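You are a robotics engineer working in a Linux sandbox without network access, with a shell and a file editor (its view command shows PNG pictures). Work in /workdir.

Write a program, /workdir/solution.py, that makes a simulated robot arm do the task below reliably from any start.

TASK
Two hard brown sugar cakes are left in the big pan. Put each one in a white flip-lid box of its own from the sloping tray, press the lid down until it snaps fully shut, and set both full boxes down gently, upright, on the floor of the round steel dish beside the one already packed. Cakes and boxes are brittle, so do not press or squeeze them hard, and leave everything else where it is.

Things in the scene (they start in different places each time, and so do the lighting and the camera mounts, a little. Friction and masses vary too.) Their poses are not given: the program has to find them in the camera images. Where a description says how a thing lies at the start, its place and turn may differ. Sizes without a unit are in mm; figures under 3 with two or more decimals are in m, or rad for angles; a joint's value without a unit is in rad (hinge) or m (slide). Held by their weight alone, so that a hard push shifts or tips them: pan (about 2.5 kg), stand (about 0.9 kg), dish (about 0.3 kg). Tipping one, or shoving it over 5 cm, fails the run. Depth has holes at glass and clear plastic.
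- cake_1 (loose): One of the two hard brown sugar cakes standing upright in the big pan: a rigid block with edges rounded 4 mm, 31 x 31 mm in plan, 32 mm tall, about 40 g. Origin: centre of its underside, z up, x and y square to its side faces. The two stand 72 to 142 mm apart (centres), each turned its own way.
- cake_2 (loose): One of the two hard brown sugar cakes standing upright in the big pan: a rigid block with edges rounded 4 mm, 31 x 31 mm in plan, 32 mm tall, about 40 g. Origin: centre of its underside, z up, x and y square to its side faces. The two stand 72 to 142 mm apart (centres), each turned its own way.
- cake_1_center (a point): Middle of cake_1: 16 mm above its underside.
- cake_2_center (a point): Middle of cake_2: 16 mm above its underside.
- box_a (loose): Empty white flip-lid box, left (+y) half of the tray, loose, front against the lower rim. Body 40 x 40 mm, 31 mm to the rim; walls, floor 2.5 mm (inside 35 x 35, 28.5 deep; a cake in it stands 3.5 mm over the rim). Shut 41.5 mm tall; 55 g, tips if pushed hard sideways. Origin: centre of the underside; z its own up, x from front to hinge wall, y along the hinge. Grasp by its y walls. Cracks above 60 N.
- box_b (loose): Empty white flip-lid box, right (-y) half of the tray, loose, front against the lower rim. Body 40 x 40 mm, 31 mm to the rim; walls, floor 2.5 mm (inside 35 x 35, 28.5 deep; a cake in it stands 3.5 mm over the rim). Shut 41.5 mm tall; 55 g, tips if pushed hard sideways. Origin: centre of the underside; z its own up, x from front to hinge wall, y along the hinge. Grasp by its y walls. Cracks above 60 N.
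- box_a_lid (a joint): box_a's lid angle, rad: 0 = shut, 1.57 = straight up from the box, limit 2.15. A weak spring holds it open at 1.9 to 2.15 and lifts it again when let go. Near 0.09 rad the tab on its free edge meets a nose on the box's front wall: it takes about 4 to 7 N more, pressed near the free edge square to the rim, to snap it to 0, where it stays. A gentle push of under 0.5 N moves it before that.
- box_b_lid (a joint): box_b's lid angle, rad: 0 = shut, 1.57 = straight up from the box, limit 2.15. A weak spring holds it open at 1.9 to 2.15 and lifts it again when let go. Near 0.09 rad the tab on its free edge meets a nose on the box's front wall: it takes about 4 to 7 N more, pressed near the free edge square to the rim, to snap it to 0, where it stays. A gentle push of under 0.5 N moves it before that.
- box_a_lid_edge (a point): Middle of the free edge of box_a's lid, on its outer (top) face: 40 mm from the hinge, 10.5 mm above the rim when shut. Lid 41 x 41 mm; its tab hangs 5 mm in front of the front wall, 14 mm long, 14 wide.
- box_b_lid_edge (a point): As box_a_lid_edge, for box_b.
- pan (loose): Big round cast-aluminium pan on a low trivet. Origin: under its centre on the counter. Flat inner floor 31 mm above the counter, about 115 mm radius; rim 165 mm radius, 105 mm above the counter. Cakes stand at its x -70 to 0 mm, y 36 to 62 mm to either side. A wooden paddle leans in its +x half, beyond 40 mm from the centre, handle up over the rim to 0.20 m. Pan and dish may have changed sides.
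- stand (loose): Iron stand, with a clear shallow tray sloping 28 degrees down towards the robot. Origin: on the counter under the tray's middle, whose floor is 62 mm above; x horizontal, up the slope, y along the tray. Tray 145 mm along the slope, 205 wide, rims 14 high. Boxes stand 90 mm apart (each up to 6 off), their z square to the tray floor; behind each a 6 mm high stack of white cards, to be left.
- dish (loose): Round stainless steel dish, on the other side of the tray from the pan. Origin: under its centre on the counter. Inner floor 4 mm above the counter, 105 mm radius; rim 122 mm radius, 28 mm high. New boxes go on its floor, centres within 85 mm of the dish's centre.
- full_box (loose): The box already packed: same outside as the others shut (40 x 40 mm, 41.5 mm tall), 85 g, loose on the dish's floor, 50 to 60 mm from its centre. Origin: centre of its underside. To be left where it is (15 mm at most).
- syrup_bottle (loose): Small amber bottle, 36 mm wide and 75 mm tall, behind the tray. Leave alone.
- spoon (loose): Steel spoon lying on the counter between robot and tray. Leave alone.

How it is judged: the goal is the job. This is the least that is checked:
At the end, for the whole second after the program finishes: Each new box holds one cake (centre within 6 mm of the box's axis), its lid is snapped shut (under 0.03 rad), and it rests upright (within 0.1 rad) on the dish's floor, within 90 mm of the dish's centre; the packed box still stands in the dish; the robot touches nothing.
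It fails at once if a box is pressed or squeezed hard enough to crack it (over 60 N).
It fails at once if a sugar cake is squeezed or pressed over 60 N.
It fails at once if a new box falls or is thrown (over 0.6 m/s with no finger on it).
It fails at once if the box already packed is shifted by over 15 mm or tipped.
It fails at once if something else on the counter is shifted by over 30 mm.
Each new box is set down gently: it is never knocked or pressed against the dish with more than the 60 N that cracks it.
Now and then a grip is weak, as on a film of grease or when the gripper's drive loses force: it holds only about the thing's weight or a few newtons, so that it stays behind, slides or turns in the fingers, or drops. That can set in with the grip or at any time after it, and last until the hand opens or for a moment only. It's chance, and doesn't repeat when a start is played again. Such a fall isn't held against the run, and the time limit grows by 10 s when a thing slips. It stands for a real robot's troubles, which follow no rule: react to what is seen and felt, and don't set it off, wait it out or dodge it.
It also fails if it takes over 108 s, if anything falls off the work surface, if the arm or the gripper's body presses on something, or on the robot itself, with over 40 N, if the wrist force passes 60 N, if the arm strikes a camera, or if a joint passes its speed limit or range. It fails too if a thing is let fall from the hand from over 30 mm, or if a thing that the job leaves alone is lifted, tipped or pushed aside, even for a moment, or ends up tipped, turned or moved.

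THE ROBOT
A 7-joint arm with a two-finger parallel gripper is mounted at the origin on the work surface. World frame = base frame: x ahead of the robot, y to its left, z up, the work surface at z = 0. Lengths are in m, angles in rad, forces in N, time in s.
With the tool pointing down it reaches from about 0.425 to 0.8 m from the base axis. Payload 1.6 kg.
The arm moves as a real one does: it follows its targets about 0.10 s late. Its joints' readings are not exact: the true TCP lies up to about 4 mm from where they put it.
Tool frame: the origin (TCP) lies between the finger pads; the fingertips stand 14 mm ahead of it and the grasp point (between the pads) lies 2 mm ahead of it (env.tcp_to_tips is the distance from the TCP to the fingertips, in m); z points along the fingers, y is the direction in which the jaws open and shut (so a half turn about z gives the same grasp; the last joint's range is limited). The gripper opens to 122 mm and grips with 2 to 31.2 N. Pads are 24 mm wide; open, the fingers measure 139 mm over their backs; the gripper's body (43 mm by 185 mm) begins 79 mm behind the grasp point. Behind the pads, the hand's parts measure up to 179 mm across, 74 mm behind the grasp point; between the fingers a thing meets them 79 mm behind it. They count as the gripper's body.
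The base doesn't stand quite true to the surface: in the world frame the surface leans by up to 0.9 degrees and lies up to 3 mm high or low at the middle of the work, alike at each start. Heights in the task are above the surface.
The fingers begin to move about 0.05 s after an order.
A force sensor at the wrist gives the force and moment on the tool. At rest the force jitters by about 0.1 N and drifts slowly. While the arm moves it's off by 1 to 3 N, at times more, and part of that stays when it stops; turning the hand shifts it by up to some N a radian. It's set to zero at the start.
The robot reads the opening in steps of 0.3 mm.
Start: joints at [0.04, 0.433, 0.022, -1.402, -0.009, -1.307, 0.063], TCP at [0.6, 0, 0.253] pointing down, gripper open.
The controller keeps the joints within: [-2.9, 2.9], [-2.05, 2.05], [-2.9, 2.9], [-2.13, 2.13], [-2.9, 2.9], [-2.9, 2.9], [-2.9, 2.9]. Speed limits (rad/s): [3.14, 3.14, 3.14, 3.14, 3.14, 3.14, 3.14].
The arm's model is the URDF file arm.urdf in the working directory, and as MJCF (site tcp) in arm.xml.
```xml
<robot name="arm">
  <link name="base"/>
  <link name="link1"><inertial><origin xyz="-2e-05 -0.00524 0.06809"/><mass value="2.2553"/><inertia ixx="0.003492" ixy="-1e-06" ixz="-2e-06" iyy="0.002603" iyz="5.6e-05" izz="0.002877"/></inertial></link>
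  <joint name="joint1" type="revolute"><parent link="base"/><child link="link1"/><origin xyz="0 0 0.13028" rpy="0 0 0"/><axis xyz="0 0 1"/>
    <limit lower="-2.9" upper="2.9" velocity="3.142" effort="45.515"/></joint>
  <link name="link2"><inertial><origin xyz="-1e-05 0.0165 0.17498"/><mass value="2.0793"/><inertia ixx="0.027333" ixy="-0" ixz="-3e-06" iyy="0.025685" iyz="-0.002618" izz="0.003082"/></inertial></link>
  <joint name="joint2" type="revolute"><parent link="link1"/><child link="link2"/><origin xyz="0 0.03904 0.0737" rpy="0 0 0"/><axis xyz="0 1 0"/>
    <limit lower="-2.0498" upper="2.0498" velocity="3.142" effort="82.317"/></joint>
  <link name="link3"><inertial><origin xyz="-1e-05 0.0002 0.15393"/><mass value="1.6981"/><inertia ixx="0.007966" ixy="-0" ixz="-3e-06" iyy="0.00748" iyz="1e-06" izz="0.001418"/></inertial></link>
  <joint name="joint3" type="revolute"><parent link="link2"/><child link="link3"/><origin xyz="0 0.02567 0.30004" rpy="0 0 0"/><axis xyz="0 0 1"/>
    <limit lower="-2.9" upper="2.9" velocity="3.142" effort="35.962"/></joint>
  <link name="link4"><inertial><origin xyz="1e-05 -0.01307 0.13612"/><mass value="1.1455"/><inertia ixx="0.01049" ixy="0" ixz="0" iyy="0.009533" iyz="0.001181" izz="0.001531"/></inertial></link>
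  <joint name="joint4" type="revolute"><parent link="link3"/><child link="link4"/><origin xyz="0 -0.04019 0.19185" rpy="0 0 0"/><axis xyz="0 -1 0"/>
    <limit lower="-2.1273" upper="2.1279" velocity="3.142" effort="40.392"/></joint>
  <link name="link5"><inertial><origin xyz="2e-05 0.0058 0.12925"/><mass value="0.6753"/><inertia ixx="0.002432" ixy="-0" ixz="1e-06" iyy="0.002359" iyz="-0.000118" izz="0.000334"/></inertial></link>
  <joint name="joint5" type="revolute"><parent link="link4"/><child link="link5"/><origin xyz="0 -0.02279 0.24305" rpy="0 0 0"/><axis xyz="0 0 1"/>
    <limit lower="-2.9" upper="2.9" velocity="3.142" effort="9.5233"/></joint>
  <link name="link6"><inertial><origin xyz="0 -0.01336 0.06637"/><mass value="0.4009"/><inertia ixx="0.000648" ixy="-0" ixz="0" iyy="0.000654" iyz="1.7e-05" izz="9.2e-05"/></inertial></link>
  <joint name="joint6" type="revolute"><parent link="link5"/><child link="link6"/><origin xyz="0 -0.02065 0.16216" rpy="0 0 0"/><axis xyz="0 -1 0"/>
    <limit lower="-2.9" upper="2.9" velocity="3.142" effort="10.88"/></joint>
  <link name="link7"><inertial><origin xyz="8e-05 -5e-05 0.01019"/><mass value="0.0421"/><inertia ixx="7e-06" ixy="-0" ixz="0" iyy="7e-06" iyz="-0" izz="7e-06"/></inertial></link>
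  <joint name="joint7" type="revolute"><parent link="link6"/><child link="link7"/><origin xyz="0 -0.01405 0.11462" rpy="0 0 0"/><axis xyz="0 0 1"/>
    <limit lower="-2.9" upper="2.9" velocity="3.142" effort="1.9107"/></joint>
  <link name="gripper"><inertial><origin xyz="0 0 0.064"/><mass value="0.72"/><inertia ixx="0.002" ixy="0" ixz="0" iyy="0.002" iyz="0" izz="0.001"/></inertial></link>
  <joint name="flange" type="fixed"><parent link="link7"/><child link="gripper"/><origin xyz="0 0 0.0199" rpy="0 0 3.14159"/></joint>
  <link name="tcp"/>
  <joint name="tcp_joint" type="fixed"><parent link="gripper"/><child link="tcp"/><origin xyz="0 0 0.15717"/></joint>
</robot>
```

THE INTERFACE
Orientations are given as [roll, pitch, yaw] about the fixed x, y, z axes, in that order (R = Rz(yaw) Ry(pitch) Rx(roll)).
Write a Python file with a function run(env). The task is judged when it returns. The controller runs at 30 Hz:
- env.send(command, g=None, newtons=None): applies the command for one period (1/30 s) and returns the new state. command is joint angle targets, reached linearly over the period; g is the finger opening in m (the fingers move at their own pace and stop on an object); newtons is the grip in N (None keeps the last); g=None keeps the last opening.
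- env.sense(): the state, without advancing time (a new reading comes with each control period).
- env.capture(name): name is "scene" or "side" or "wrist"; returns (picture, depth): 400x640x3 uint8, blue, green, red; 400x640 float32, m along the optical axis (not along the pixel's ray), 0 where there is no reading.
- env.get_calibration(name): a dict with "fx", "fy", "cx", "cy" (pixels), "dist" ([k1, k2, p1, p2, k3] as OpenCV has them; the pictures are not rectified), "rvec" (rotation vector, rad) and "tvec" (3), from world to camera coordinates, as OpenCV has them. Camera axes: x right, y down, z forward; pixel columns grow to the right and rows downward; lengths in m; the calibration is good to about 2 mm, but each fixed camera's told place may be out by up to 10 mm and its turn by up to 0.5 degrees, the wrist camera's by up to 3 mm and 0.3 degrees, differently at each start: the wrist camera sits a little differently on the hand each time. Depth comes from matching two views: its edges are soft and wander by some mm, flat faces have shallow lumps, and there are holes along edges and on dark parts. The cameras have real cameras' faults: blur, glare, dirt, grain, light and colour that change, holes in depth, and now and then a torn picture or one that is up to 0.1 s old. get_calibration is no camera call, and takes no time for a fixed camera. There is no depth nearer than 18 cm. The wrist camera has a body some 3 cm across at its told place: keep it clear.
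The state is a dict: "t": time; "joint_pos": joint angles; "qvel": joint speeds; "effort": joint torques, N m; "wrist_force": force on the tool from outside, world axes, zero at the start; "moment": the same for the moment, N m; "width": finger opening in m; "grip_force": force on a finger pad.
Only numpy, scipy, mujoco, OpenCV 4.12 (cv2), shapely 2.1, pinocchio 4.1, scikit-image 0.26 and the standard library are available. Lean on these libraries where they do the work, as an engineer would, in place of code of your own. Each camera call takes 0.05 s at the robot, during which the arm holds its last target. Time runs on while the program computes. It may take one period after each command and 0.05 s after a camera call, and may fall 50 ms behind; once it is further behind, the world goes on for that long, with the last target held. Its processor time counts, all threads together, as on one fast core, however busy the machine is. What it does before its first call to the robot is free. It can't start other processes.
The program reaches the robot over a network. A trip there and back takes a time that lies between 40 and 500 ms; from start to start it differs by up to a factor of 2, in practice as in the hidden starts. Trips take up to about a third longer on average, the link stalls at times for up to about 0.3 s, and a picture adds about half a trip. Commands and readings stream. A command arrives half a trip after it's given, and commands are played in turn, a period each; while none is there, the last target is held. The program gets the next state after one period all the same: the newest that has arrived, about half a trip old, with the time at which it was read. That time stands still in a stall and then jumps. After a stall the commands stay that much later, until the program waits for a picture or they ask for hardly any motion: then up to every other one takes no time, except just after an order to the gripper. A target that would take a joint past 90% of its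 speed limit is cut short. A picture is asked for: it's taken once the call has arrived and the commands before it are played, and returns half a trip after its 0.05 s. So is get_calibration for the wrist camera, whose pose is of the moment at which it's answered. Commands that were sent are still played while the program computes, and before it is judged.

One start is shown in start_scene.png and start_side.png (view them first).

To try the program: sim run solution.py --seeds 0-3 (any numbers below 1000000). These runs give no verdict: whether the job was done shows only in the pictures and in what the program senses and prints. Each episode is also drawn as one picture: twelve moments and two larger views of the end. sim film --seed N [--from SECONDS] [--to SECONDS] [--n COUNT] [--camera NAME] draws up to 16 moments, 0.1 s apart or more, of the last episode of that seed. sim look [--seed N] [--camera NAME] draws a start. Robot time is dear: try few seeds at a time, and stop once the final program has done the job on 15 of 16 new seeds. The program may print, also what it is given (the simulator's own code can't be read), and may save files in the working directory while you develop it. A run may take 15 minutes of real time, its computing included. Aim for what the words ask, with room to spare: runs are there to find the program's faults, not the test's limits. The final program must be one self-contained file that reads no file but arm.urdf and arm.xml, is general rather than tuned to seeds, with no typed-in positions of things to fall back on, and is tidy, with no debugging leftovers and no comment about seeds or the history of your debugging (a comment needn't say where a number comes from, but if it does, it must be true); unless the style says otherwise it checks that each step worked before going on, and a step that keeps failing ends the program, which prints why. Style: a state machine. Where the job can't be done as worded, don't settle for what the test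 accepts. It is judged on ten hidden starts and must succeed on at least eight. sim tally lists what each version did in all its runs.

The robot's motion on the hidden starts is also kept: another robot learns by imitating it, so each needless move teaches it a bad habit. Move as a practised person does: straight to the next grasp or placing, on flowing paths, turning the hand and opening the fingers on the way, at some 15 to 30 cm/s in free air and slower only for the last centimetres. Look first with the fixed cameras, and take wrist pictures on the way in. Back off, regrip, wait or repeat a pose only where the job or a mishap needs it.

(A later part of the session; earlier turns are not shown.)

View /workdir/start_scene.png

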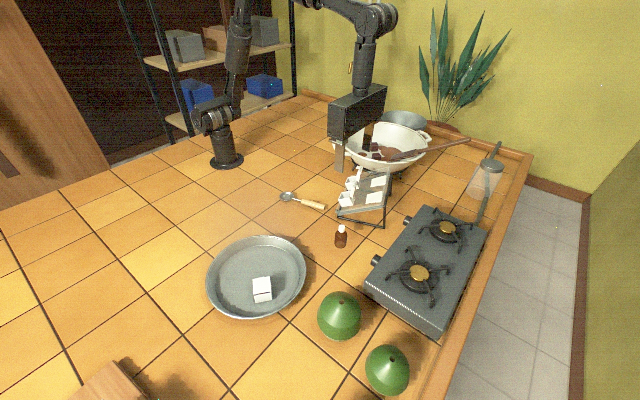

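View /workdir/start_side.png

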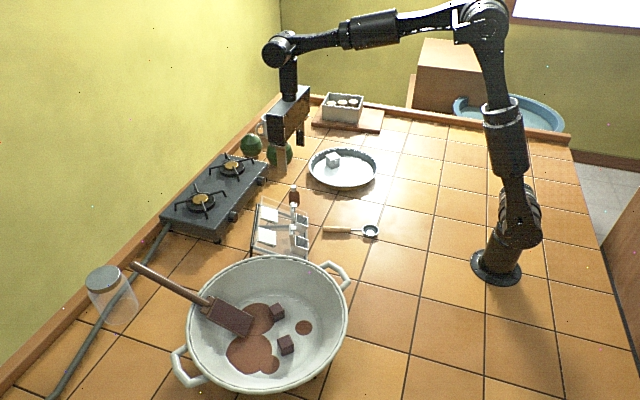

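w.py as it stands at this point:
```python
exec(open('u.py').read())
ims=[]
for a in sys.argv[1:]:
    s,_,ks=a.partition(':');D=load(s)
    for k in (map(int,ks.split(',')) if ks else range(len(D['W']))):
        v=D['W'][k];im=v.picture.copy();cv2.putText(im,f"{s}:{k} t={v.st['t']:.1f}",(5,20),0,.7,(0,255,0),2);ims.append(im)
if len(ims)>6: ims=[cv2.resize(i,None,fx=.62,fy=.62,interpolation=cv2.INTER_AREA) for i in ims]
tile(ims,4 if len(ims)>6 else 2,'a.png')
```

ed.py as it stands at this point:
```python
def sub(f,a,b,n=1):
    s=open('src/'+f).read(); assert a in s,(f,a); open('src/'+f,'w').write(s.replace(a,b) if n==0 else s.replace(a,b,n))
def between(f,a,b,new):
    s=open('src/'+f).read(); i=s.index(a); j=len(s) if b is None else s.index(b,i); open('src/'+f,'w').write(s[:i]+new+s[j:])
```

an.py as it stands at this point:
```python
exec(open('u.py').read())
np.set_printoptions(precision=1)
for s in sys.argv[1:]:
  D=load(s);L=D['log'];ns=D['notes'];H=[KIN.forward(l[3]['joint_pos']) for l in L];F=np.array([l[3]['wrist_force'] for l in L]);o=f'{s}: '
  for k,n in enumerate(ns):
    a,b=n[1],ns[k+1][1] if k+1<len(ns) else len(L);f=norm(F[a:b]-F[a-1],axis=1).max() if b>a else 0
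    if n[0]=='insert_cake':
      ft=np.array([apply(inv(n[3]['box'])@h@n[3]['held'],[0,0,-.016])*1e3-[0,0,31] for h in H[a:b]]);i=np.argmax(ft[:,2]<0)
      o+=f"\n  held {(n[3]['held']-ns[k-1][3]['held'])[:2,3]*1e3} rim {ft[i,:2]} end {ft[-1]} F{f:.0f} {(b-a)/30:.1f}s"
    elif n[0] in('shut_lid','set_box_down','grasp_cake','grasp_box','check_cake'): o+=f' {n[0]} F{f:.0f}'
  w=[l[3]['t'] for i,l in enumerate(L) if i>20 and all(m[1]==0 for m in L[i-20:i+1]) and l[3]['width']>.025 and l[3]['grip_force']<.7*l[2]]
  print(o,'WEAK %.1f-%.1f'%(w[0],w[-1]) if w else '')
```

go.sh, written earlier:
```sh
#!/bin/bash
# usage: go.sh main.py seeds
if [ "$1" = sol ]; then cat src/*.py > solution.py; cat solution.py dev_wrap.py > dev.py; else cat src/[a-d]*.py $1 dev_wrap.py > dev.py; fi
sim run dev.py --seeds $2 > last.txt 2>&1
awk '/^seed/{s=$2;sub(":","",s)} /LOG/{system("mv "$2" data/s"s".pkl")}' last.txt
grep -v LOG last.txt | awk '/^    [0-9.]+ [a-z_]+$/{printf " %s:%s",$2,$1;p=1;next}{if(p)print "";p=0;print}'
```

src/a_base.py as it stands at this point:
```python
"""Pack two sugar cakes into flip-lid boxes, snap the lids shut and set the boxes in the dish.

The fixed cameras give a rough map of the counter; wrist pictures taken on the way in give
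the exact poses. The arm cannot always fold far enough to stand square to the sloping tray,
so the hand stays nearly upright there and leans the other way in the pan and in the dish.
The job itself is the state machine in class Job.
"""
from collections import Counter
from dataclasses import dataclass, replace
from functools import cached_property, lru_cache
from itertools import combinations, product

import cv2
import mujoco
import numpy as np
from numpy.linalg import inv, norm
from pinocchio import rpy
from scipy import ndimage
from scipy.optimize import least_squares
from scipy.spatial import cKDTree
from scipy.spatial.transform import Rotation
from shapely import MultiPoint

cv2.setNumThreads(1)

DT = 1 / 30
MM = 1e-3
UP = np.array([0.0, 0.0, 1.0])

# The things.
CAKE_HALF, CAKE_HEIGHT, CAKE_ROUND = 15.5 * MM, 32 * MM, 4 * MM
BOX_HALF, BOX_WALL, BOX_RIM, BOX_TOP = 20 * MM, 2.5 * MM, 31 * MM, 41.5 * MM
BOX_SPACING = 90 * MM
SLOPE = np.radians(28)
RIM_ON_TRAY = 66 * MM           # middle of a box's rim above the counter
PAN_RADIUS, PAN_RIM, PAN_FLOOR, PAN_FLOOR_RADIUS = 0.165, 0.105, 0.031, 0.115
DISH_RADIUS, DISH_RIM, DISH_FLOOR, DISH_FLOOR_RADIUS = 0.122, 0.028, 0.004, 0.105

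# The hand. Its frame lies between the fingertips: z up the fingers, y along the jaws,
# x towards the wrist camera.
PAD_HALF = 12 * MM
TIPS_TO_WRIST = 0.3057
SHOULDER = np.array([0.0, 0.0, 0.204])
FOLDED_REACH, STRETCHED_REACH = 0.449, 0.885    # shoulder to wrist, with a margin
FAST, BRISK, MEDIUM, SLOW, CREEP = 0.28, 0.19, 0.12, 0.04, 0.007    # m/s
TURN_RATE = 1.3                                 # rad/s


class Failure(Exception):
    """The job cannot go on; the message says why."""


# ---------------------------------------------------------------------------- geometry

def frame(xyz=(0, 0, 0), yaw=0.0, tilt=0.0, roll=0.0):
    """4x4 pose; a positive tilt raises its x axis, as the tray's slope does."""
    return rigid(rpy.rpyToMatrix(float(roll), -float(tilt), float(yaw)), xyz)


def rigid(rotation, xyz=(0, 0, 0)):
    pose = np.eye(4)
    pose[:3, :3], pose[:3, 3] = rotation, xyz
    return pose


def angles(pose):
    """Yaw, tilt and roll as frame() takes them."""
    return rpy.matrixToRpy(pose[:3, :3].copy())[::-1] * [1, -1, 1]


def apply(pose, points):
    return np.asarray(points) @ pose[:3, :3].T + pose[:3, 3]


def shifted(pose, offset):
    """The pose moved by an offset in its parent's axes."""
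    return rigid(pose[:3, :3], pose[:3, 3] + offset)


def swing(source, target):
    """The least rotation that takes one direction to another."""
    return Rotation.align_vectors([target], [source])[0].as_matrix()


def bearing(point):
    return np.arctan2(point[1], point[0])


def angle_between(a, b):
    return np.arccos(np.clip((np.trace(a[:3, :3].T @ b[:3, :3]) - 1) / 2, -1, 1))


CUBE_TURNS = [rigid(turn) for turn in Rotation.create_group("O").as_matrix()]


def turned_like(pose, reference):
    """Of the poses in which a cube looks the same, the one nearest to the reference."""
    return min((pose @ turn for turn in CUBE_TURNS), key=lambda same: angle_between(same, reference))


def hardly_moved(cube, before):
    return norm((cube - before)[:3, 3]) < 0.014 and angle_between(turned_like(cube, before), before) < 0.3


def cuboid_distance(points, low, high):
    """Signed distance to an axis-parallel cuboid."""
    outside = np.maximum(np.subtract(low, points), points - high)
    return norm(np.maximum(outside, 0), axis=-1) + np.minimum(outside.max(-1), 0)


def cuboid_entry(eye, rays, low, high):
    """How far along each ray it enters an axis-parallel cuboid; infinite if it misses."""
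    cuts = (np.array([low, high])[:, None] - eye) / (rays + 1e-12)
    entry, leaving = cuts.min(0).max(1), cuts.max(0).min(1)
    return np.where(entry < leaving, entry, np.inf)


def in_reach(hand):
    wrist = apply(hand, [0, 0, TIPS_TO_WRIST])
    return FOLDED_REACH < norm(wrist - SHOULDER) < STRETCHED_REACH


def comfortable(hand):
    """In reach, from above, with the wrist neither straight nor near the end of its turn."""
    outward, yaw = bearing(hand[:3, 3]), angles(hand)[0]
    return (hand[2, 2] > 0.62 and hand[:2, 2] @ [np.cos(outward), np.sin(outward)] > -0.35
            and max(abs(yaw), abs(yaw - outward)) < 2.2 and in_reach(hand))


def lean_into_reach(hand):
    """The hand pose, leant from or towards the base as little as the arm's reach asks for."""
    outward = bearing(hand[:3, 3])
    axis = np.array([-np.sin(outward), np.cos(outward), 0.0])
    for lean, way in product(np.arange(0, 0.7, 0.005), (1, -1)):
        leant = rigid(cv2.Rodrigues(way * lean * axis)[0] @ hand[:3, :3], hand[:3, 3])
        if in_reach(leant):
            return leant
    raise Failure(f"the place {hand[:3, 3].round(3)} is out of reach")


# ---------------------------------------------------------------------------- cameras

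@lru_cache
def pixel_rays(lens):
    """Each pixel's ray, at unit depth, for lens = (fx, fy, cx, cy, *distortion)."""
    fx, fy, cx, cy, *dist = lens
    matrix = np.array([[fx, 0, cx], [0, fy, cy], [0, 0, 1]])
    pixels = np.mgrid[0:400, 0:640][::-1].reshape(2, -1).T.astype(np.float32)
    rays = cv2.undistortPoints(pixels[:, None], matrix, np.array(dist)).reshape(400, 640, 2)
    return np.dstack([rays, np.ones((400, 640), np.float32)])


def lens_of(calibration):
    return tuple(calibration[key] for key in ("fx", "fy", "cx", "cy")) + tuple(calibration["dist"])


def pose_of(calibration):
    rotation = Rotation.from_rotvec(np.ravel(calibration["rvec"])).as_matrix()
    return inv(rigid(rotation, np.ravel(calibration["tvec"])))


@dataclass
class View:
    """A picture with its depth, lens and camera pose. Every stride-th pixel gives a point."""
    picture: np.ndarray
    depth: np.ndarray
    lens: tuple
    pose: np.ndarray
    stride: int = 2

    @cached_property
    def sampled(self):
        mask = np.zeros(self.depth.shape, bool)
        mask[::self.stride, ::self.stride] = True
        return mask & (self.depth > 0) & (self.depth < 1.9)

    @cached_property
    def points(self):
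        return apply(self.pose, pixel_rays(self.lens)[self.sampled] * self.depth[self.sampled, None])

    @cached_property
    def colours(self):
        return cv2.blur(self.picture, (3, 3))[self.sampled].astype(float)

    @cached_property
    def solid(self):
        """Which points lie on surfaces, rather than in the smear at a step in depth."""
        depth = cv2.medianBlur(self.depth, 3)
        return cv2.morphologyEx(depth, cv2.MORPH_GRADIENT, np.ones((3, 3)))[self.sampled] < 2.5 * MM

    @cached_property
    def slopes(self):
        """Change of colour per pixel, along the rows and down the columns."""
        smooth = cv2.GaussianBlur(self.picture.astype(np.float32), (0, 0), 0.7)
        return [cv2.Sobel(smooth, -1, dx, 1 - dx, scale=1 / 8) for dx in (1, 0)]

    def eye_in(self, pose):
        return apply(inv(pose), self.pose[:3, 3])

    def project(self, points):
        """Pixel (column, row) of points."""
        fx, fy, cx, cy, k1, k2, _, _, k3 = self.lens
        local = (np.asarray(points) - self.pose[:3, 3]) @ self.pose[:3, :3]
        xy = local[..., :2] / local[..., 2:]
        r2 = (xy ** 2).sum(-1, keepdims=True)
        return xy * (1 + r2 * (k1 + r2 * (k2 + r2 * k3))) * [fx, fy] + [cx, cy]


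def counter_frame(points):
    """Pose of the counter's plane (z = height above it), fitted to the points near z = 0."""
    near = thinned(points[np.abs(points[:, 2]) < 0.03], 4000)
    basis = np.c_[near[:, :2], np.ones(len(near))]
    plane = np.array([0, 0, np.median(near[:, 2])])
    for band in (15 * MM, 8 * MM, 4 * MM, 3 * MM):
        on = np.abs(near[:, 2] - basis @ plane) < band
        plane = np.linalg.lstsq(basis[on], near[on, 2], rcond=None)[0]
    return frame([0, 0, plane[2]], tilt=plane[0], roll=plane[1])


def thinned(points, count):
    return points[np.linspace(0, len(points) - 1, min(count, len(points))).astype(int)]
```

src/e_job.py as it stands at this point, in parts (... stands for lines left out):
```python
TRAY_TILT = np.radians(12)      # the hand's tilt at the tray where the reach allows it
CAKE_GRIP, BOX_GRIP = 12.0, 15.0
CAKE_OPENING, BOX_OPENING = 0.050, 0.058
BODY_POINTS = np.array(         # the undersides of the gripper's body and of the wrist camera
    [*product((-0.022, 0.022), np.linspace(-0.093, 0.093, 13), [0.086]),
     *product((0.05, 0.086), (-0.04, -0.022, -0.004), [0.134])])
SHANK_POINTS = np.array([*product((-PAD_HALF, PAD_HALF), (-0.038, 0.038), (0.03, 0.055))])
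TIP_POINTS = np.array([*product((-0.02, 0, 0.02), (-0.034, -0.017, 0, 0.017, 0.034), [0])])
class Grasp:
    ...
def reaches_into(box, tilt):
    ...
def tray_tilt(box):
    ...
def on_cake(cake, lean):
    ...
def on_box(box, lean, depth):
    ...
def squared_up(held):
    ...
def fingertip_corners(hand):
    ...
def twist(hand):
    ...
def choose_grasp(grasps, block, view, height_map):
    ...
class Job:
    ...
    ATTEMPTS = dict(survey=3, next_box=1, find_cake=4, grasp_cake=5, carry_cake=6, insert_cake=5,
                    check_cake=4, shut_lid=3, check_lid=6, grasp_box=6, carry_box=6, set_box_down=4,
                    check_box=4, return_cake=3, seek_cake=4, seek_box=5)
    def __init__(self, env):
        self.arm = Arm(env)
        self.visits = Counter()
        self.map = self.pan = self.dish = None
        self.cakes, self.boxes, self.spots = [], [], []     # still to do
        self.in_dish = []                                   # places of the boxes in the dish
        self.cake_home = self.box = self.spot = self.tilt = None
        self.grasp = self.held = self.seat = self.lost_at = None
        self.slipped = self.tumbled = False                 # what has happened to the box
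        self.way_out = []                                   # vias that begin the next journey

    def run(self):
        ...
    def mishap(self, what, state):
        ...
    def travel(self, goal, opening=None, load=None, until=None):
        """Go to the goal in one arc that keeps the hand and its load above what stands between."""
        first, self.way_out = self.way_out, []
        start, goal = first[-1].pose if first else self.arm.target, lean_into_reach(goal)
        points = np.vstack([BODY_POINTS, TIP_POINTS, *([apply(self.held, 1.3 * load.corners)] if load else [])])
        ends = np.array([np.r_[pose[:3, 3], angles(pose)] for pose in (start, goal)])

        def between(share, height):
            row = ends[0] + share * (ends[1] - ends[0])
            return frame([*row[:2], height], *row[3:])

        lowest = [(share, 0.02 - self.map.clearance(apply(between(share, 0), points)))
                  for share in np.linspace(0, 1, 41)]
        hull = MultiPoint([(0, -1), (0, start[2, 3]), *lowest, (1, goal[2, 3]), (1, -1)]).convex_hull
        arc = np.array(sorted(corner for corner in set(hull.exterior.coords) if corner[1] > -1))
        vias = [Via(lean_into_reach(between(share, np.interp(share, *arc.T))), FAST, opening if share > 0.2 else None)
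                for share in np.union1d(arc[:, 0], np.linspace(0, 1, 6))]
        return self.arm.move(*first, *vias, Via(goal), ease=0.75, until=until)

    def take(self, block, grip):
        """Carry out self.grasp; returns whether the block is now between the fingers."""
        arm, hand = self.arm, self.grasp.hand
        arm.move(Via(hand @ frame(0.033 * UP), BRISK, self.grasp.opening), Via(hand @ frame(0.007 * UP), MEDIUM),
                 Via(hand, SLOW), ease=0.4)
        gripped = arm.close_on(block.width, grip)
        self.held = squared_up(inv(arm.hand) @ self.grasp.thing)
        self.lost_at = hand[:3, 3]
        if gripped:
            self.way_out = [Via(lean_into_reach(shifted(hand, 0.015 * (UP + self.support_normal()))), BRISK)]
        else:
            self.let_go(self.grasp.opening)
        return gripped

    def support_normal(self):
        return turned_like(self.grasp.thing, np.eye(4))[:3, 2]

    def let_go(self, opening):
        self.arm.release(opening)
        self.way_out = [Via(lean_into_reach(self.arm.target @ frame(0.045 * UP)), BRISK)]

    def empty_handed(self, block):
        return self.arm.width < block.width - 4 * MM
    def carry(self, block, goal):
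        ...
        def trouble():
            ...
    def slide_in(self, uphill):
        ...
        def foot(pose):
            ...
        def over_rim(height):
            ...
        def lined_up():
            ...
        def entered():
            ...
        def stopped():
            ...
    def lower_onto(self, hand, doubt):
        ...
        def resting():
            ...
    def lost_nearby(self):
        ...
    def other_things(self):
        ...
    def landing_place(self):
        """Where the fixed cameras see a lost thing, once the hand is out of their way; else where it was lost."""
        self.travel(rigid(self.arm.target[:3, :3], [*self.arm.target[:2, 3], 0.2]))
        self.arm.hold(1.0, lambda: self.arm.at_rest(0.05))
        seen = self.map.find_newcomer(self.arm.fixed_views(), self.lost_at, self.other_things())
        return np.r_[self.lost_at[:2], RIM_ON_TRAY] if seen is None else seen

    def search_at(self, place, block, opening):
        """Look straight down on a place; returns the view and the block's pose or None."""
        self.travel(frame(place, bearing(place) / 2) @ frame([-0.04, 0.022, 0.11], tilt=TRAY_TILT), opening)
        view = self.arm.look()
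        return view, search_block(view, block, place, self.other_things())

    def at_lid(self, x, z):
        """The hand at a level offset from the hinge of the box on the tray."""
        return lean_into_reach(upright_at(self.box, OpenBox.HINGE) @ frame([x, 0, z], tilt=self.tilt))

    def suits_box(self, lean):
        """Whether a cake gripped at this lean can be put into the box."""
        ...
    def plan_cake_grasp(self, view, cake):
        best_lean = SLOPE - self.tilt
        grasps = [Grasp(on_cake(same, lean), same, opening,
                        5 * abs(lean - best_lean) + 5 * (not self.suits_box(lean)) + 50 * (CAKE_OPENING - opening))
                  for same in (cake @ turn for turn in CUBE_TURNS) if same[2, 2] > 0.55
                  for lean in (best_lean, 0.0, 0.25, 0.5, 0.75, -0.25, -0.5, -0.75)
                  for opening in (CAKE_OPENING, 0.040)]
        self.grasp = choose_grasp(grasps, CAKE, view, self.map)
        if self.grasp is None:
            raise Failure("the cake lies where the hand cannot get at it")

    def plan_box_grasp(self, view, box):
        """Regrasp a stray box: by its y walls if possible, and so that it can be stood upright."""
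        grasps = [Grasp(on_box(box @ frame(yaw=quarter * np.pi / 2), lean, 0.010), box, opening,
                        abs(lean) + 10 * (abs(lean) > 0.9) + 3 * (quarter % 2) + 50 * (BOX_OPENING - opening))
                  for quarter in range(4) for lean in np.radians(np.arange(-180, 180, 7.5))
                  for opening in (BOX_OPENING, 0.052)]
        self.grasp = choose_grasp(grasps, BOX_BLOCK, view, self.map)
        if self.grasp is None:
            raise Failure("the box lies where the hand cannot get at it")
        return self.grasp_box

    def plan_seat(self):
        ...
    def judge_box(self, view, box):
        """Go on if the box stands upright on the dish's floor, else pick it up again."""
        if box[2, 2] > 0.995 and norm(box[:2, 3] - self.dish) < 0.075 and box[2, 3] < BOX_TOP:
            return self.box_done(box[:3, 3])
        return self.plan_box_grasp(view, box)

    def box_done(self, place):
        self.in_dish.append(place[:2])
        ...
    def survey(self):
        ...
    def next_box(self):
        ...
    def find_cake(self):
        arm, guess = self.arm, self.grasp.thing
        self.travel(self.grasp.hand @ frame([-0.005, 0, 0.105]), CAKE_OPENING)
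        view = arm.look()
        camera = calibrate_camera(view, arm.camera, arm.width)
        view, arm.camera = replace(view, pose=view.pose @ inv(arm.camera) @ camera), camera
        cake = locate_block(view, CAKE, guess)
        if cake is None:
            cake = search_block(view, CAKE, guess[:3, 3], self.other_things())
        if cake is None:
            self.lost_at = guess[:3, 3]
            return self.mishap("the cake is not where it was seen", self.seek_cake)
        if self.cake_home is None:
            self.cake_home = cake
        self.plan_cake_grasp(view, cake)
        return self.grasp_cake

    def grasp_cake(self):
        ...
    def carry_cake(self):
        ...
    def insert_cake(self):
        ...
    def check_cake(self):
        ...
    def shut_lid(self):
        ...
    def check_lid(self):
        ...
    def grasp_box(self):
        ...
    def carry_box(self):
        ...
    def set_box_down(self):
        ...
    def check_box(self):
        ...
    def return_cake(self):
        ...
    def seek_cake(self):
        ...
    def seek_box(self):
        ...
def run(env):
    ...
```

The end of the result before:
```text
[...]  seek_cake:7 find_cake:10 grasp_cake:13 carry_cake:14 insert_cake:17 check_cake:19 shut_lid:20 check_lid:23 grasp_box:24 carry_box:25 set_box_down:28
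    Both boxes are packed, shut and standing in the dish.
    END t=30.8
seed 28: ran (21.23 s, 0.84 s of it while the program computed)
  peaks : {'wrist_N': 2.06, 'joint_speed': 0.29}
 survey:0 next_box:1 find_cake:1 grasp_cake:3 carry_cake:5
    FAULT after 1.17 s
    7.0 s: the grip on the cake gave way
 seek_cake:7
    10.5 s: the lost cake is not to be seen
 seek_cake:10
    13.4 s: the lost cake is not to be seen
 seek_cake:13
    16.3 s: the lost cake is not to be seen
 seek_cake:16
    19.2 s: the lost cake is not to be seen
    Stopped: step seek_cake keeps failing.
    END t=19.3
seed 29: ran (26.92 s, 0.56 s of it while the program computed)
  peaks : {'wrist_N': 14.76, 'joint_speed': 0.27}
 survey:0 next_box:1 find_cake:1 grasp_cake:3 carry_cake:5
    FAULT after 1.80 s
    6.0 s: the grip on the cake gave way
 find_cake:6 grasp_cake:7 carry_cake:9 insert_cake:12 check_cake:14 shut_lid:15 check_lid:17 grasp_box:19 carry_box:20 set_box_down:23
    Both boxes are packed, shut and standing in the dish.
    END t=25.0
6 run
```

```bash
cd /workdir; python w.py 24:2,3 25:2 26:2 27:1 28:1,2 29:1; python - <<'E'
exec(open('u.py').read())
D=load(28);tile([v.picture for v in D['V'][-2:]],2,'b.png')
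E
```

View /workdir/pics/a.png

View /workdir/pics/b.png

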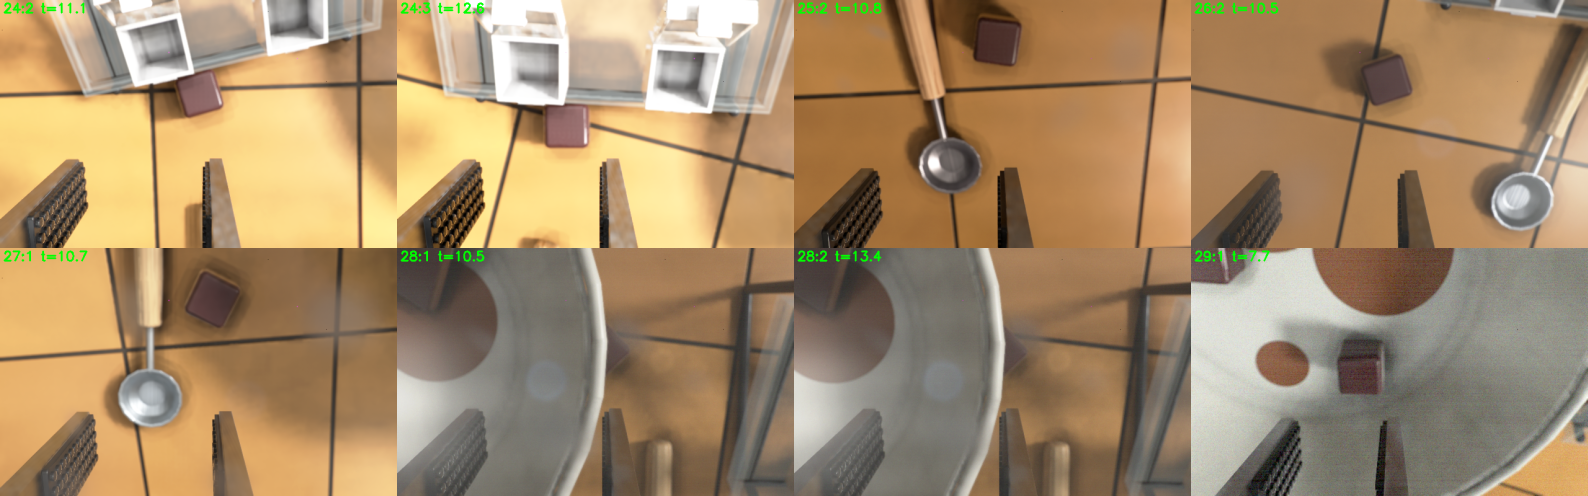

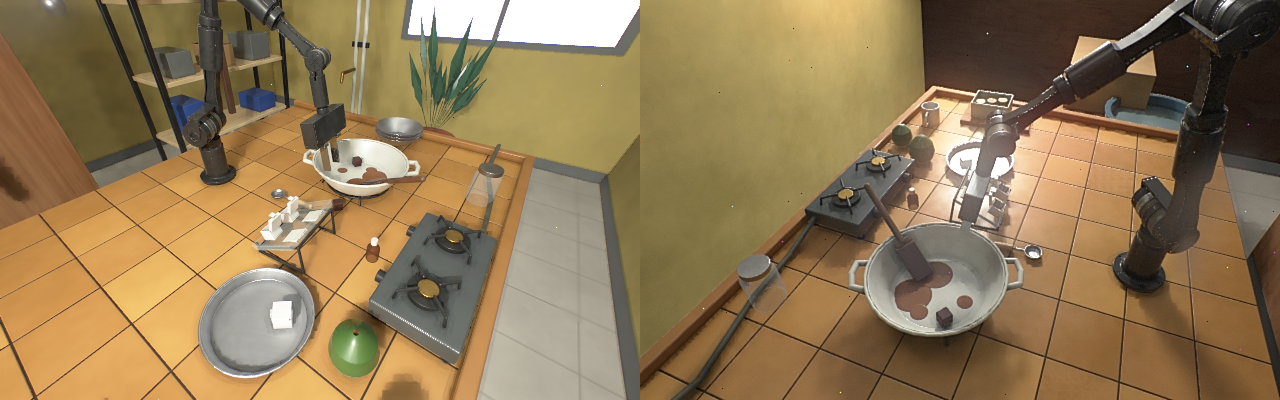

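```bash
cd /workdir; cat > t19.py <<'E'
exec(open('u.py').read())
D=load(25);n=N(D,'seek_cake')[0];v=pic(D,n);m=HeightMap([replace(x,stride=1) for x in D['V'][:2]]);c=search_block(v,CAKE,apply(v.pose,[0,0,.26]));print(ps(c))
o=v.points[v.solid&(norm(v.points-c[:3,3],axis=1)<.1)];o=o[CAKE.distance(apply(inv(c),o))>.0065][::2]
for k in range(4):
  for lean in (.75,.5,.25,0,-.5):
    h=on_cake(c@frame(yaw=k*np.pi/2),lean);print(ps(h),comfortable(h),in_reach(h),round(m.clearance(apply(h,BODY_POINTS)),3),np.sort(Fingers(.05).distance(apply(inv(h),o)))[[0,3,10]]*1e3)
E
python t19.py
```

```text
[393.8  -46.19  13.9 ] [77.64 -0.59  0.51]
[393.28 -48.8   19.93] [ 78.11 -43.56   0.7 ] True True -0.045 [11.71 12.63 13.13]
[393.46 -48.01  19.92] [ 77.92 -29.24   0.58] False False -0.011 [14.01 14.99 15.5 ]
[393.65 -47.11  19.91] [ 77.77 -14.91   0.53] False False -0.013 [16.93 17.69 18.19]
[393.87 -46.14  19.9 ] [77.64 -0.59  0.51] False False -0.011 [19.48 19.87 20.38]
[394.28 -44.27  19.88] [77.36 28.06  0.58] False False 0.0 [14.66 15.   15.52]
[396.53 -46.72  19.87] [168.18 -42.46   0.8 ] False False 0.05 [11.91 12.03 12.6 ]
[395.74 -46.55  19.88] [167.95 -28.14   0.67] False False 0.07 [12.49 12.71 13.5 ]
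[394.83 -46.35  19.89] [167.78 -13.81   0.61] False False 0.058 [12.32 12.68 13.58]
[393.87 -46.14  19.9 ] [167.63   0.51   0.59] False False 0.037 [12.63 13.35 13.88]
[391.99 -45.73  19.91] [167.31  29.15   0.68] False True -0.035 [13.52 14.04 14.68]
[394.45 -43.48  19.87] [-102.83  -42.38   -0.69] False False 0.041 [11.65 12.51 13.04]
[394.28 -44.27  19.88] [-102.64  -28.06   -0.58] False False 0.0 [14.66 15.   15.52]
[394.08 -45.17  19.89] [-102.49  -13.73   -0.52] False False -0.008 [17.65 17.83 18.17]
[393.87 -46.14  19.9 ] [-102.36    0.59   -0.51] False False -0.011 [19.48 19.87 20.38]
[393.46 -48.01  19.92] [-102.08   29.24   -0.58] False False -0.011 [14.01 14.99 15.5 ]
[391.2  -45.56  19.92] [-12.92 -43.48  -0.82] True True -0.049 [11.44 11.86 12.2 ]
[391.99 -45.73  19.91] [-12.69 -29.15  -0.68] True True -0.035 [13.52 14.04 14.68]
[392.9  -45.93  19.91] [-12.52 -14.83  -0.61] True True -0.022 [13.97 14.55 15.1 ]
[393.87 -46.14  19.9 ] [-12.37  -0.51  -0.59] False False 0.037 [12.63 13.35 13.88]
[395.74 -46.55  19.88] [-12.05  28.14  -0.67] False False 0.07 [12.49 12.71 13.5 ]
```

```bash
cd /workdir; python - <<'E'
from ed import *
sub('a_base.py','def in_reach(hand):','def in_reach(hand, slack=0.0):')
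sub('a_base.py','return FOLDED_REACH < norm','return FOLDED_REACH - slack < norm')
sub('a_base.py','< 2.2 and in_reach(hand))','< 2.2 and in_reach(hand, SWING_GAIN))')
sub('a_base.py','FAST, BRISK','SWING_GAIN = 0.022                              # how much further the arm folds with its elbow swung aside\nFAST, BRISK')
sub('e_job.py','(best_lean, 0.0, 0.25, 0.5, 0.75, -0.25, -0.5, -0.75)','(best_lean, *np.arange(-0.8, 0.81, 0.08))')
between('e_job.py','    def search_at','    def at_lid','''    def backed_off(self, hand):
        """The hand pose, drawn back along the fingers until it is clear of everything below."""
        while self.map.clearance(apply(hand, HAND_POINTS)) < 0.012:
            hand = hand @ frame(0.01 * UP)
        return hand

    def search_at(self, place, block, opening):
        """Look down on a place, or aslant under the pan's rim if the last look was in vain.

        Returns the view and the block's pose or None.
        """
        slant = np.copysign(0.55, self.pan[1] - place[1]) * self.looked_in_vain
        above = frame(place, bearing(place) / 2, roll=slant) @ frame([-0.04, 0.022, 0.11], tilt=TRAY_TILT)
        self.travel(self.backed_off(above), opening)
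        view = self.arm.look()
        pose = search_block(view, block, place, self.other_things())
        self.looked_in_vain = pose is None and not self.looked_in_vain
        return view, pose

''')
sub('e_job.py','self.travel(self.grasp.hand @ frame([-0.005, 0, 0.105]), CAKE_OPENING)','self.travel(self.backed_off(self.grasp.hand @ frame([-0.005, 0, 0.105])), CAKE_OPENING)')
sub('e_job.py','''

@dataclass
class Grasp''','''HAND_POINTS = np.vstack([BODY_POINTS, TIP_POINTS])


@dataclass
class Grasp''')
sub('e_job.py','np.vstack([BODY_POINTS, TIP_POINTS, *([apply(self.held, 1.3 * load.corners)] if load else [])])','np.vstack([HAND_POINTS, apply(self.held, 1.3 * load.corners)]) if load else HAND_POINTS')
sub('e_job.py','        self.way_out = []      ','        self.looked_in_vain = False\n        self.way_out = []      ')
between('e_job.py','        if gripped:','    def let_go','''        if not gripped:
            self.let_go(self.grasp.opening)
        elif self.map.clearance(fingertip_corners(hand)) < -0.04:    # something overhangs it
            self.way_out = [Via(self.backed_off(hand), BRISK)]
        else:
            support = turned_like(self.grasp.thing, np.eye(4))[:3, 2]
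            self.way_out = [Via(lean_into_reach(shifted(hand, 0.015 * (UP + support))), BRISK)]
        return gripped

''')
sub('e_job.py','''        return self.plan_box_grasp(view, box)
''','''        self.plan_box_grasp(view, box)
        self.travel(self.backed_off(self.grasp.hand @ frame(0.06 * UP)))
        return self.grasp_box
''')
sub('e_job.py','''cannot get at it")
        return self.grasp_box
''','''cannot get at it")
''')
E
./go.sh sol 25,28 "('carry_cake',1.17,1.17,12)"; ./go.sh sol 20,30,31,32 "('carry_box',0.7,1.0,12)"
```

```text
seed 25: ran (20.69 s, 0.62 s of it while the program computed)
  peaks : {'wrist_N': 2.5, 'joint_speed': 0.6}
 survey:0 next_box:1 find_cake:1 grasp_cake:3 carry_cake:4
    FAULT after 1.17 s
    6.9 s: the grip on the cake gave way
 seek_cake:6
    10.0 s: the lost cake is not to be seen
 seek_cake:10
    13.1 s: the lost cake is not to be seen
 seek_cake:13
    15.8 s: the lost cake is not to be seen
 seek_cake:15
    18.9 s: the lost cake is not to be seen
    Stopped: step seek_cake keeps failing.
    END t=18.9
seed 28: ran (59.61 s, 0.94 s of it while the program computed)
  peaks : {'wrist_N': 18.99, 'joint_speed': 0.62}
 survey:0 next_box:1 find_cake:1 grasp_cake:3 carry_cake:5
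    FAULT after 1.17 s
    7.0 s: the grip on the cake gave way
 seek_cake:7
    10.5 s: the lost cake is not to be seen
 seek_cake:10 find_cake:14 grasp_cake:16 carry_cake:18
    18.0 s: this grip cannot put the cake in the box
 return_cake:18 find_cake:23 grasp_cake:24 carry_cake:27 insert_cake:30
    34.3 s: the cake caught on the rim
 return_cake:34 find_cake:39 grasp_cake:41 carry_cake:42 insert_cake:45 check_cake:47 shut_lid:48 check_lid:50 grasp_box:52 carry_box:53 set_box_down:56
    Both boxes are packed, shut and standing in the dish.
    END t=57.6
2 run
seed 20: ran (36.14 s, 0.97 s of it while the program computed)
  peaks : {'wrist_N': 16.63, 'joint_speed': 0.6}
 survey:0 next_box:1 find_cake:1 grasp_cake:4 carry_cake:5 insert_cake:8 check_cake:10 shut_lid:11 check_lid:14 grasp_box:15 carry_box:16
    FAULT after 0.93 s
    18.6 s: the grip on the box gave way
 seek_box:18 grasp_box:24 carry_box:25 set_box_down:29 check_box:30
    Both boxes are packed, shut and standing in the dish.
    END t=34.0
seed 30: ran (46.13 s, 1.6 s of it while the program computed)
  peaks : {'wrist_N': 13.72, 'joint_speed': 0.45}
 survey:0 next_box:1 find_cake:1 grasp_cake:3 carry_cake:4 insert_cake:7 check_cake:9 shut_lid:10 check_lid:13 grasp_box:14 carry_box:15
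    FAULT after 0.90 s
    17.0 s: the grip on the box gave way
 seek_box:17 grasp_box:21 carry_box:23 set_box_down:26 check_box:27 grasp_box:30
    32.1 s: the fingers missed the box
 seek_box:32 grasp_box:35
    36.8 s: the fingers missed the box
 seek_box:36 grasp_box:40
    41.9 s: the fingers missed the box
 seek_box:41
    Both boxes are packed, shut and standing in the dish.
    END t=44.3
seed 31: ran (33.65 s, 1.07 s of it while the program computed)
  peaks : {'wrist_N': 17.05, 'joint_speed': 0.45}
 survey:0 next_box:1 find_cake:1 grasp_cake:3 carry_cake:5 insert_cake:8 check_cake:9 shut_lid:11 check_lid:13 grasp_box:15 carry_box:16
    FAULT after 0.90 s
    18.1 s: the grip on the box gave way
 seek_box:18 grasp_box:24 carry_box:25 set_box_down:27 check_box:29
    Both boxes are packed, shut and standing in the dish.
    END t=31.7
seed 32: ran (33.78 s, 0.93 s of it while the program computed)
  peaks : {'wrist_N': 13.56, 'joint_speed': 0.54}
 survey:0 next_box:0 find_cake:0 grasp_cake:3 carry_cake:4 insert_cake:7 check_cake:9 shut_lid:10 check_lid:13 grasp_box:14 carry_box:15
    FAULT after 0.97 s
    17.4 s: the grip on the box gave way
 seek_box:17 grasp_box:22 carry_box:24 set_box_down:27 check_box:28
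    Both boxes are packed, shut and standing in the dish.
    END t=32.0
4 run
```

```bash
cd /workdir; python w.py 25:1,2 28:4,5 30:4,5,6,7,8,9 20:6 31:6; python an.py 28 30; python - <<'E'
exec(open('u.py').read())
D=load(30)
for k,n in enumerate(D['notes']):
    if n[0]=='grasp_box': g=n[3]; m=D['notes'][k+1]; print(ps(m[3]['held']),ps(KIN.forward(D['log'][m[1]-7][3]['joint_pos'])),[round(l[3]['width']*1e3,1) for l in D['log'][m[1]-12:m[1]]])
D=load(28)
for n in D['notes']:
    if n[0] in('carry_cake','insert_cake'): print(n[0],ps(n[3]['held']),ps(KIN.forward(D['log'][n[1]][3]['joint_pos'])),D['log'][n[1]][3]['width'])
D=load(25);tile([v.picture for v in D['V'] if v.name!='wrist'][2:4],2,'b.png')
E
```

View /workdir/pics/a.png

View /workdir/pics/b.png

```text
28:  grasp_cake F3 grasp_cake F7 grasp_cake F4
  held [-0.4  0.9] rim [0.1 0. ] end [3.6 0.6 5.2] F14 3.7s grasp_cake F2
  held [-1.4  0.4] rim [0.1 0.1] end [ -0.   -0.1 -14.7] F5 1.8s check_cake F2 shut_lid F10 grasp_box F3 set_box_down F6 
30:  grasp_cake F3
  held [-0.9  0.4] rim [ 0.4 -0. ] end [  0.1   0.  -16.5] F3 1.8s check_cake F3 shut_lid F10 grasp_box F2 grasp_box F4 set_box_down F9 grasp_box F3 grasp_box F3 grasp_box F5 
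[1.67 0.   7.34] [ 0.   15.97 -0.  ] [ 523.49 -115.35   49.09] [ 9.83 12.42 -0.31] [57.9, 57.9, 57.9, 57.9, 57.9, 57.9, 57.9, 57.9, 54.8, 51.3, 47.5, 40.8]
[-0.51  0.    2.63] [ 0.   -0.12  0.  ] [ 511.07 -224.11   16.96] [7.02 1.   0.42] [57.9, 57.9, 57.9, 57.9, 57.9, 57.9, 57.9, 57.9, 57.2, 53.7, 48.9, 45.7]
[-0.63  0.   10.2 ] [90.   -0.   74.99] [ 493.01 -377.34    9.58] [-20.13 -13.66   0.57] [57.9, 57.9, 57.9, 57.9, 57.2, 52.7, 49.2, 49.2, 49.2, 49.2, 49.2, 49.2]
[-1.91  0.    8.91] [90.    0.   67.52] [ 496.43 -371.92   10.59] [-20.9 -21.8   0.4] [57.9, 57.9, 57.9, 57.9, 57.6, 53.7, 49.2, 48.9, 48.9, 48.9, 48.9, 48.9]
[-1.93  0.    8.84] [90.    0.   67.54] [ 497.32 -368.75   10.56] [-20.36 -21.35   0.61] [57.9, 57.9, 57.9, 57.9, 57.2, 55.8, 48.9, 48.9, 48.9, 48.9, 48.9, 48.9]
carry_cake [ 4.26  0.   -4.98] [ 0.   22.85  0.  ] [440.6  239.09  48.48] [ 54.3  -22.57  -0.34] 0.031061000000000002
carry_cake [ 6.43 -0.   -4.4 ] [ 0.   32.17  0.  ] [500.12 110.21  19.66] [-38.34 -30.89   0.6 ] 0.031061000000000002
carry_cake [ 3.11  0.   -5.49] [ 0.  22.8  0. ] [438.97 242.31  47.57] [-36.84 -22.46   0.27] 0.031061000000000002
insert_cake [ 2.74  0.85 -5.34] [ 0.   22.87  0.  ] [ 385.15 -143.73  176.1 ] [6.06 5.21 0.01] 0.031061000000000002
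carry_cake [ 3.61 -0.   -5.2 ] [-0.   22.85  0.  ] [444.38 246.73  48.13] [ 52.56 -22.58  -0.38] 0.031061000000000002
insert_cake [ 2.2   0.44 -5.19] [-0.   22.86  0.  ] [ 386.88 -146.36  175.42] [ 5.17  5.32 -0.04] 0.031061000000000002
```

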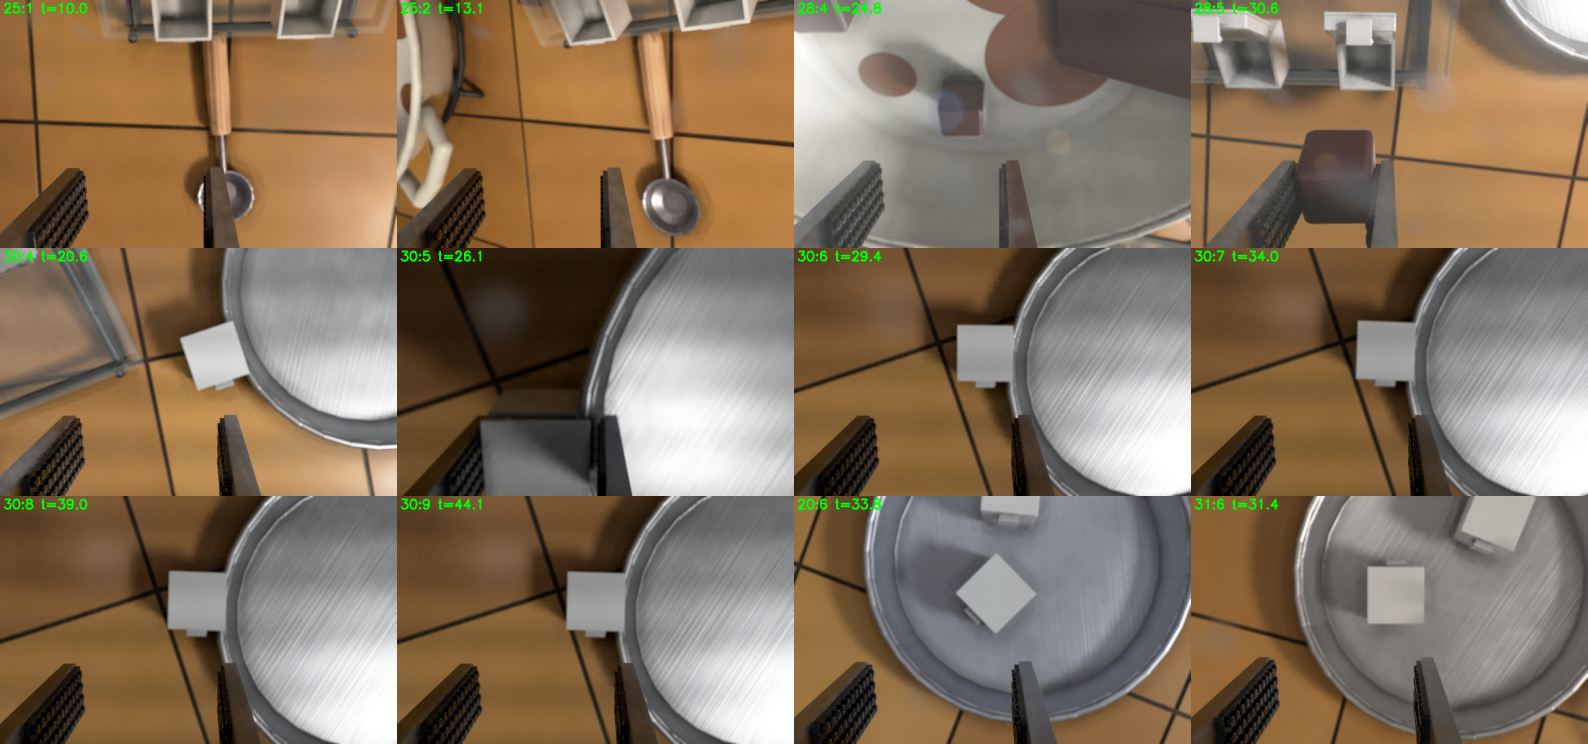

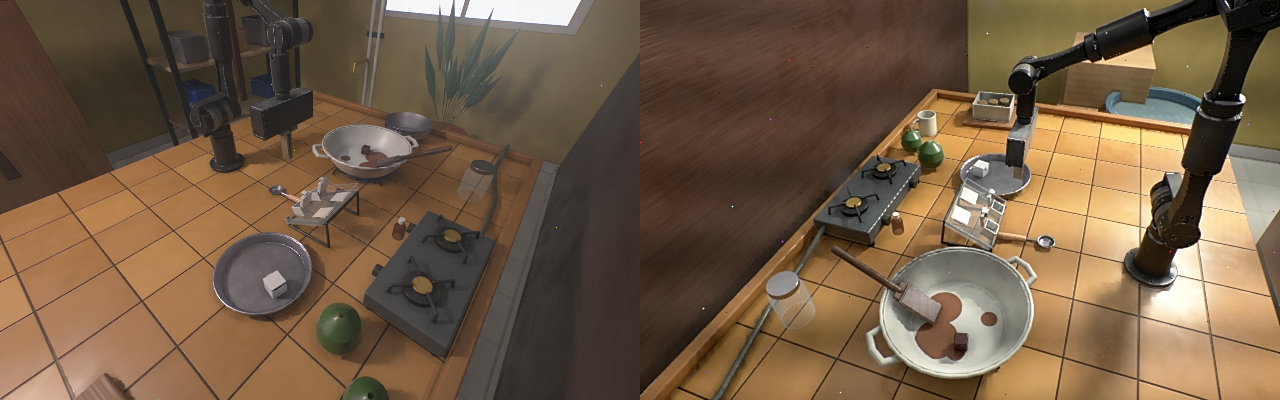

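```bash
cd /workdir; cat > t20.py <<'E'
exec(open('u.py').read())
D=load(28);ims=[];ns=D['notes']
for k,m in enumerate(ns):
  if m[0]!='insert_cake':continue
  v=pic(D,ns[k-1]);b=m[3]['box'];held=m[3]['held'];print(ps(b),(m[4]-D['cam'])[:3,3]*1e3,(calibrate_camera(v,m[4],v.st['width'])-D['cam'])[:3,3]*1e3,'drift',(v.hand-KIN.forward(D['log'][v.i-1][3]['joint_pos']))[:3,3]*1e3)
  v.pose=v.hand@m[4];ims.append(overlay(v,[(OPEN_BOX,b),(CAKE,v.hand@held)],360,2,centre=(270,200)))
  for q,g,_,st in D['log'][m[1]+36:ns[k+1][1]:3]:
    print(round(st['t'],2),apply(inv(b)@KIN.forward(st['joint_pos'])@held,[0,0,-.016])*1e3-[0,0,31],inv(b)[:3,:3]@(st['wrist_force']-v.st['wrist_force']))
print([ (n[4]-D['cam'])[:3,3]*1e3 for n in N(D,'grasp_cake')])
tile(ims,2,'a.png')
E
python t20.py
```

View /workdir/pics/a.png

```text
[ 451.26 -140.92   36.7 ] [ 5.1  28.43 -0.04] [-1.19 -2.32  0.12] [-1.27 -2.26 -0.38] drift [-0.32 -0.56 -1.02]
31.84 [-0.02 -0.07  4.63] [ 0.27 -0.59 -0.65]
31.93 [-0.03 -0.05  3.23] [-0.02 -0.21  1.06]
32.06 [ 0.13  0.01 -1.11] [ 0.34  0.07 -0.53]
32.15 [-0.96 -0.16 -2.76] [ 0.12  2.31 12.58]
32.25 [-2.08 -0.33 -6.52] [-0.46  2.55 11.2 ]
32.35 [ -0.5   -2.14 -11.78] [ 0.13 -0.53  0.72]
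32.46 [  0.07  -1.44 -10.91] [-0.03 -0.32 -0.33]
32.53 [-0.91 -0.03 -5.  ] [-0.5   1.02  0.41]
32.66 [ 0.74 -0.12  4.81] [-0.08  1.11  0.36]
32.75 [ 0.57 -0.16  5.87] [-0.29  0.05  0.26]
32.87 [ 0.34 -0.11  5.97] [-0.32 -0.02  0.16]
32.95 [ 0.21 -0.03  6.  ] [-0.08  0.32  0.26]
33.06 [0.18 0.23 5.22] [ 0.07  0.34 -0.04]
33.15 [1.32 0.11 4.6 ] [-0.17 -0.15  0.47]
33.26 [1.64 0.28 4.16] [-0.07 -0.08  0.56]
33.37 [1.48 0.15 4.05] [ 0.02 -0.15  0.49]
33.46 [1.5  0.01 3.59] [-0.25 -0.31  0.29]
33.55 [ 1.7  -0.12  1.38] [-0.09 -0.34  0.61]
33.62 [ 1.74  0.   -1.48] [-0.46 -0.38  0.51]
33.73 [ 1.85  0.05 -5.8 ] [1.02 0.15 2.94]
33.86 [-1.48 -2.27 -7.43] [-0.07  4.71 11.68]
33.94 [ -0.6   -2.07 -11.28] [-0.78  0.52  5.69]
34.06 [  2.03  -0.07 -13.66] [-0.65 -0.9  -0.19]
34.15 [ 2.21  1.14 -8.49] [-0.06 -0.73 -0.75]
34.27 [3.45 0.66 2.82] [ 0.72 -0.18  1.11]
[ 451.44 -140.29   36.53] [ 5.65 28.43 -0.04] [-1.23 -2.32  0.08] [-1.37 -2.26 -0.32] drift [ 0.34  0.24 -0.61]
46.89 [0.11 0.03 3.39] [-0.17 -0.83  0.32]
46.98 [ 0.09  0.08 -0.22] [ 0.37 -0.73  0.66]
47.08 [ 0.12 -0.62 -3.52] [-0.5  -1.2   0.94]
47.18 [-0.5  -0.14 -8.13] [-1.03  0.47  0.5 ]
47.28 [ -0.6   -0.04 -11.82] [-0.5  -0.23  0.09]
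47.38 [ -0.55   0.02 -13.99] [-0.57 -0.11 -0.27]
[array([-1.11, -2.37,  0.28]), array([-1.15, -2.33,  0.17]), array([-1.19, -2.32,  0.12]), array([-1.23, -2.32,  0.08])]
```

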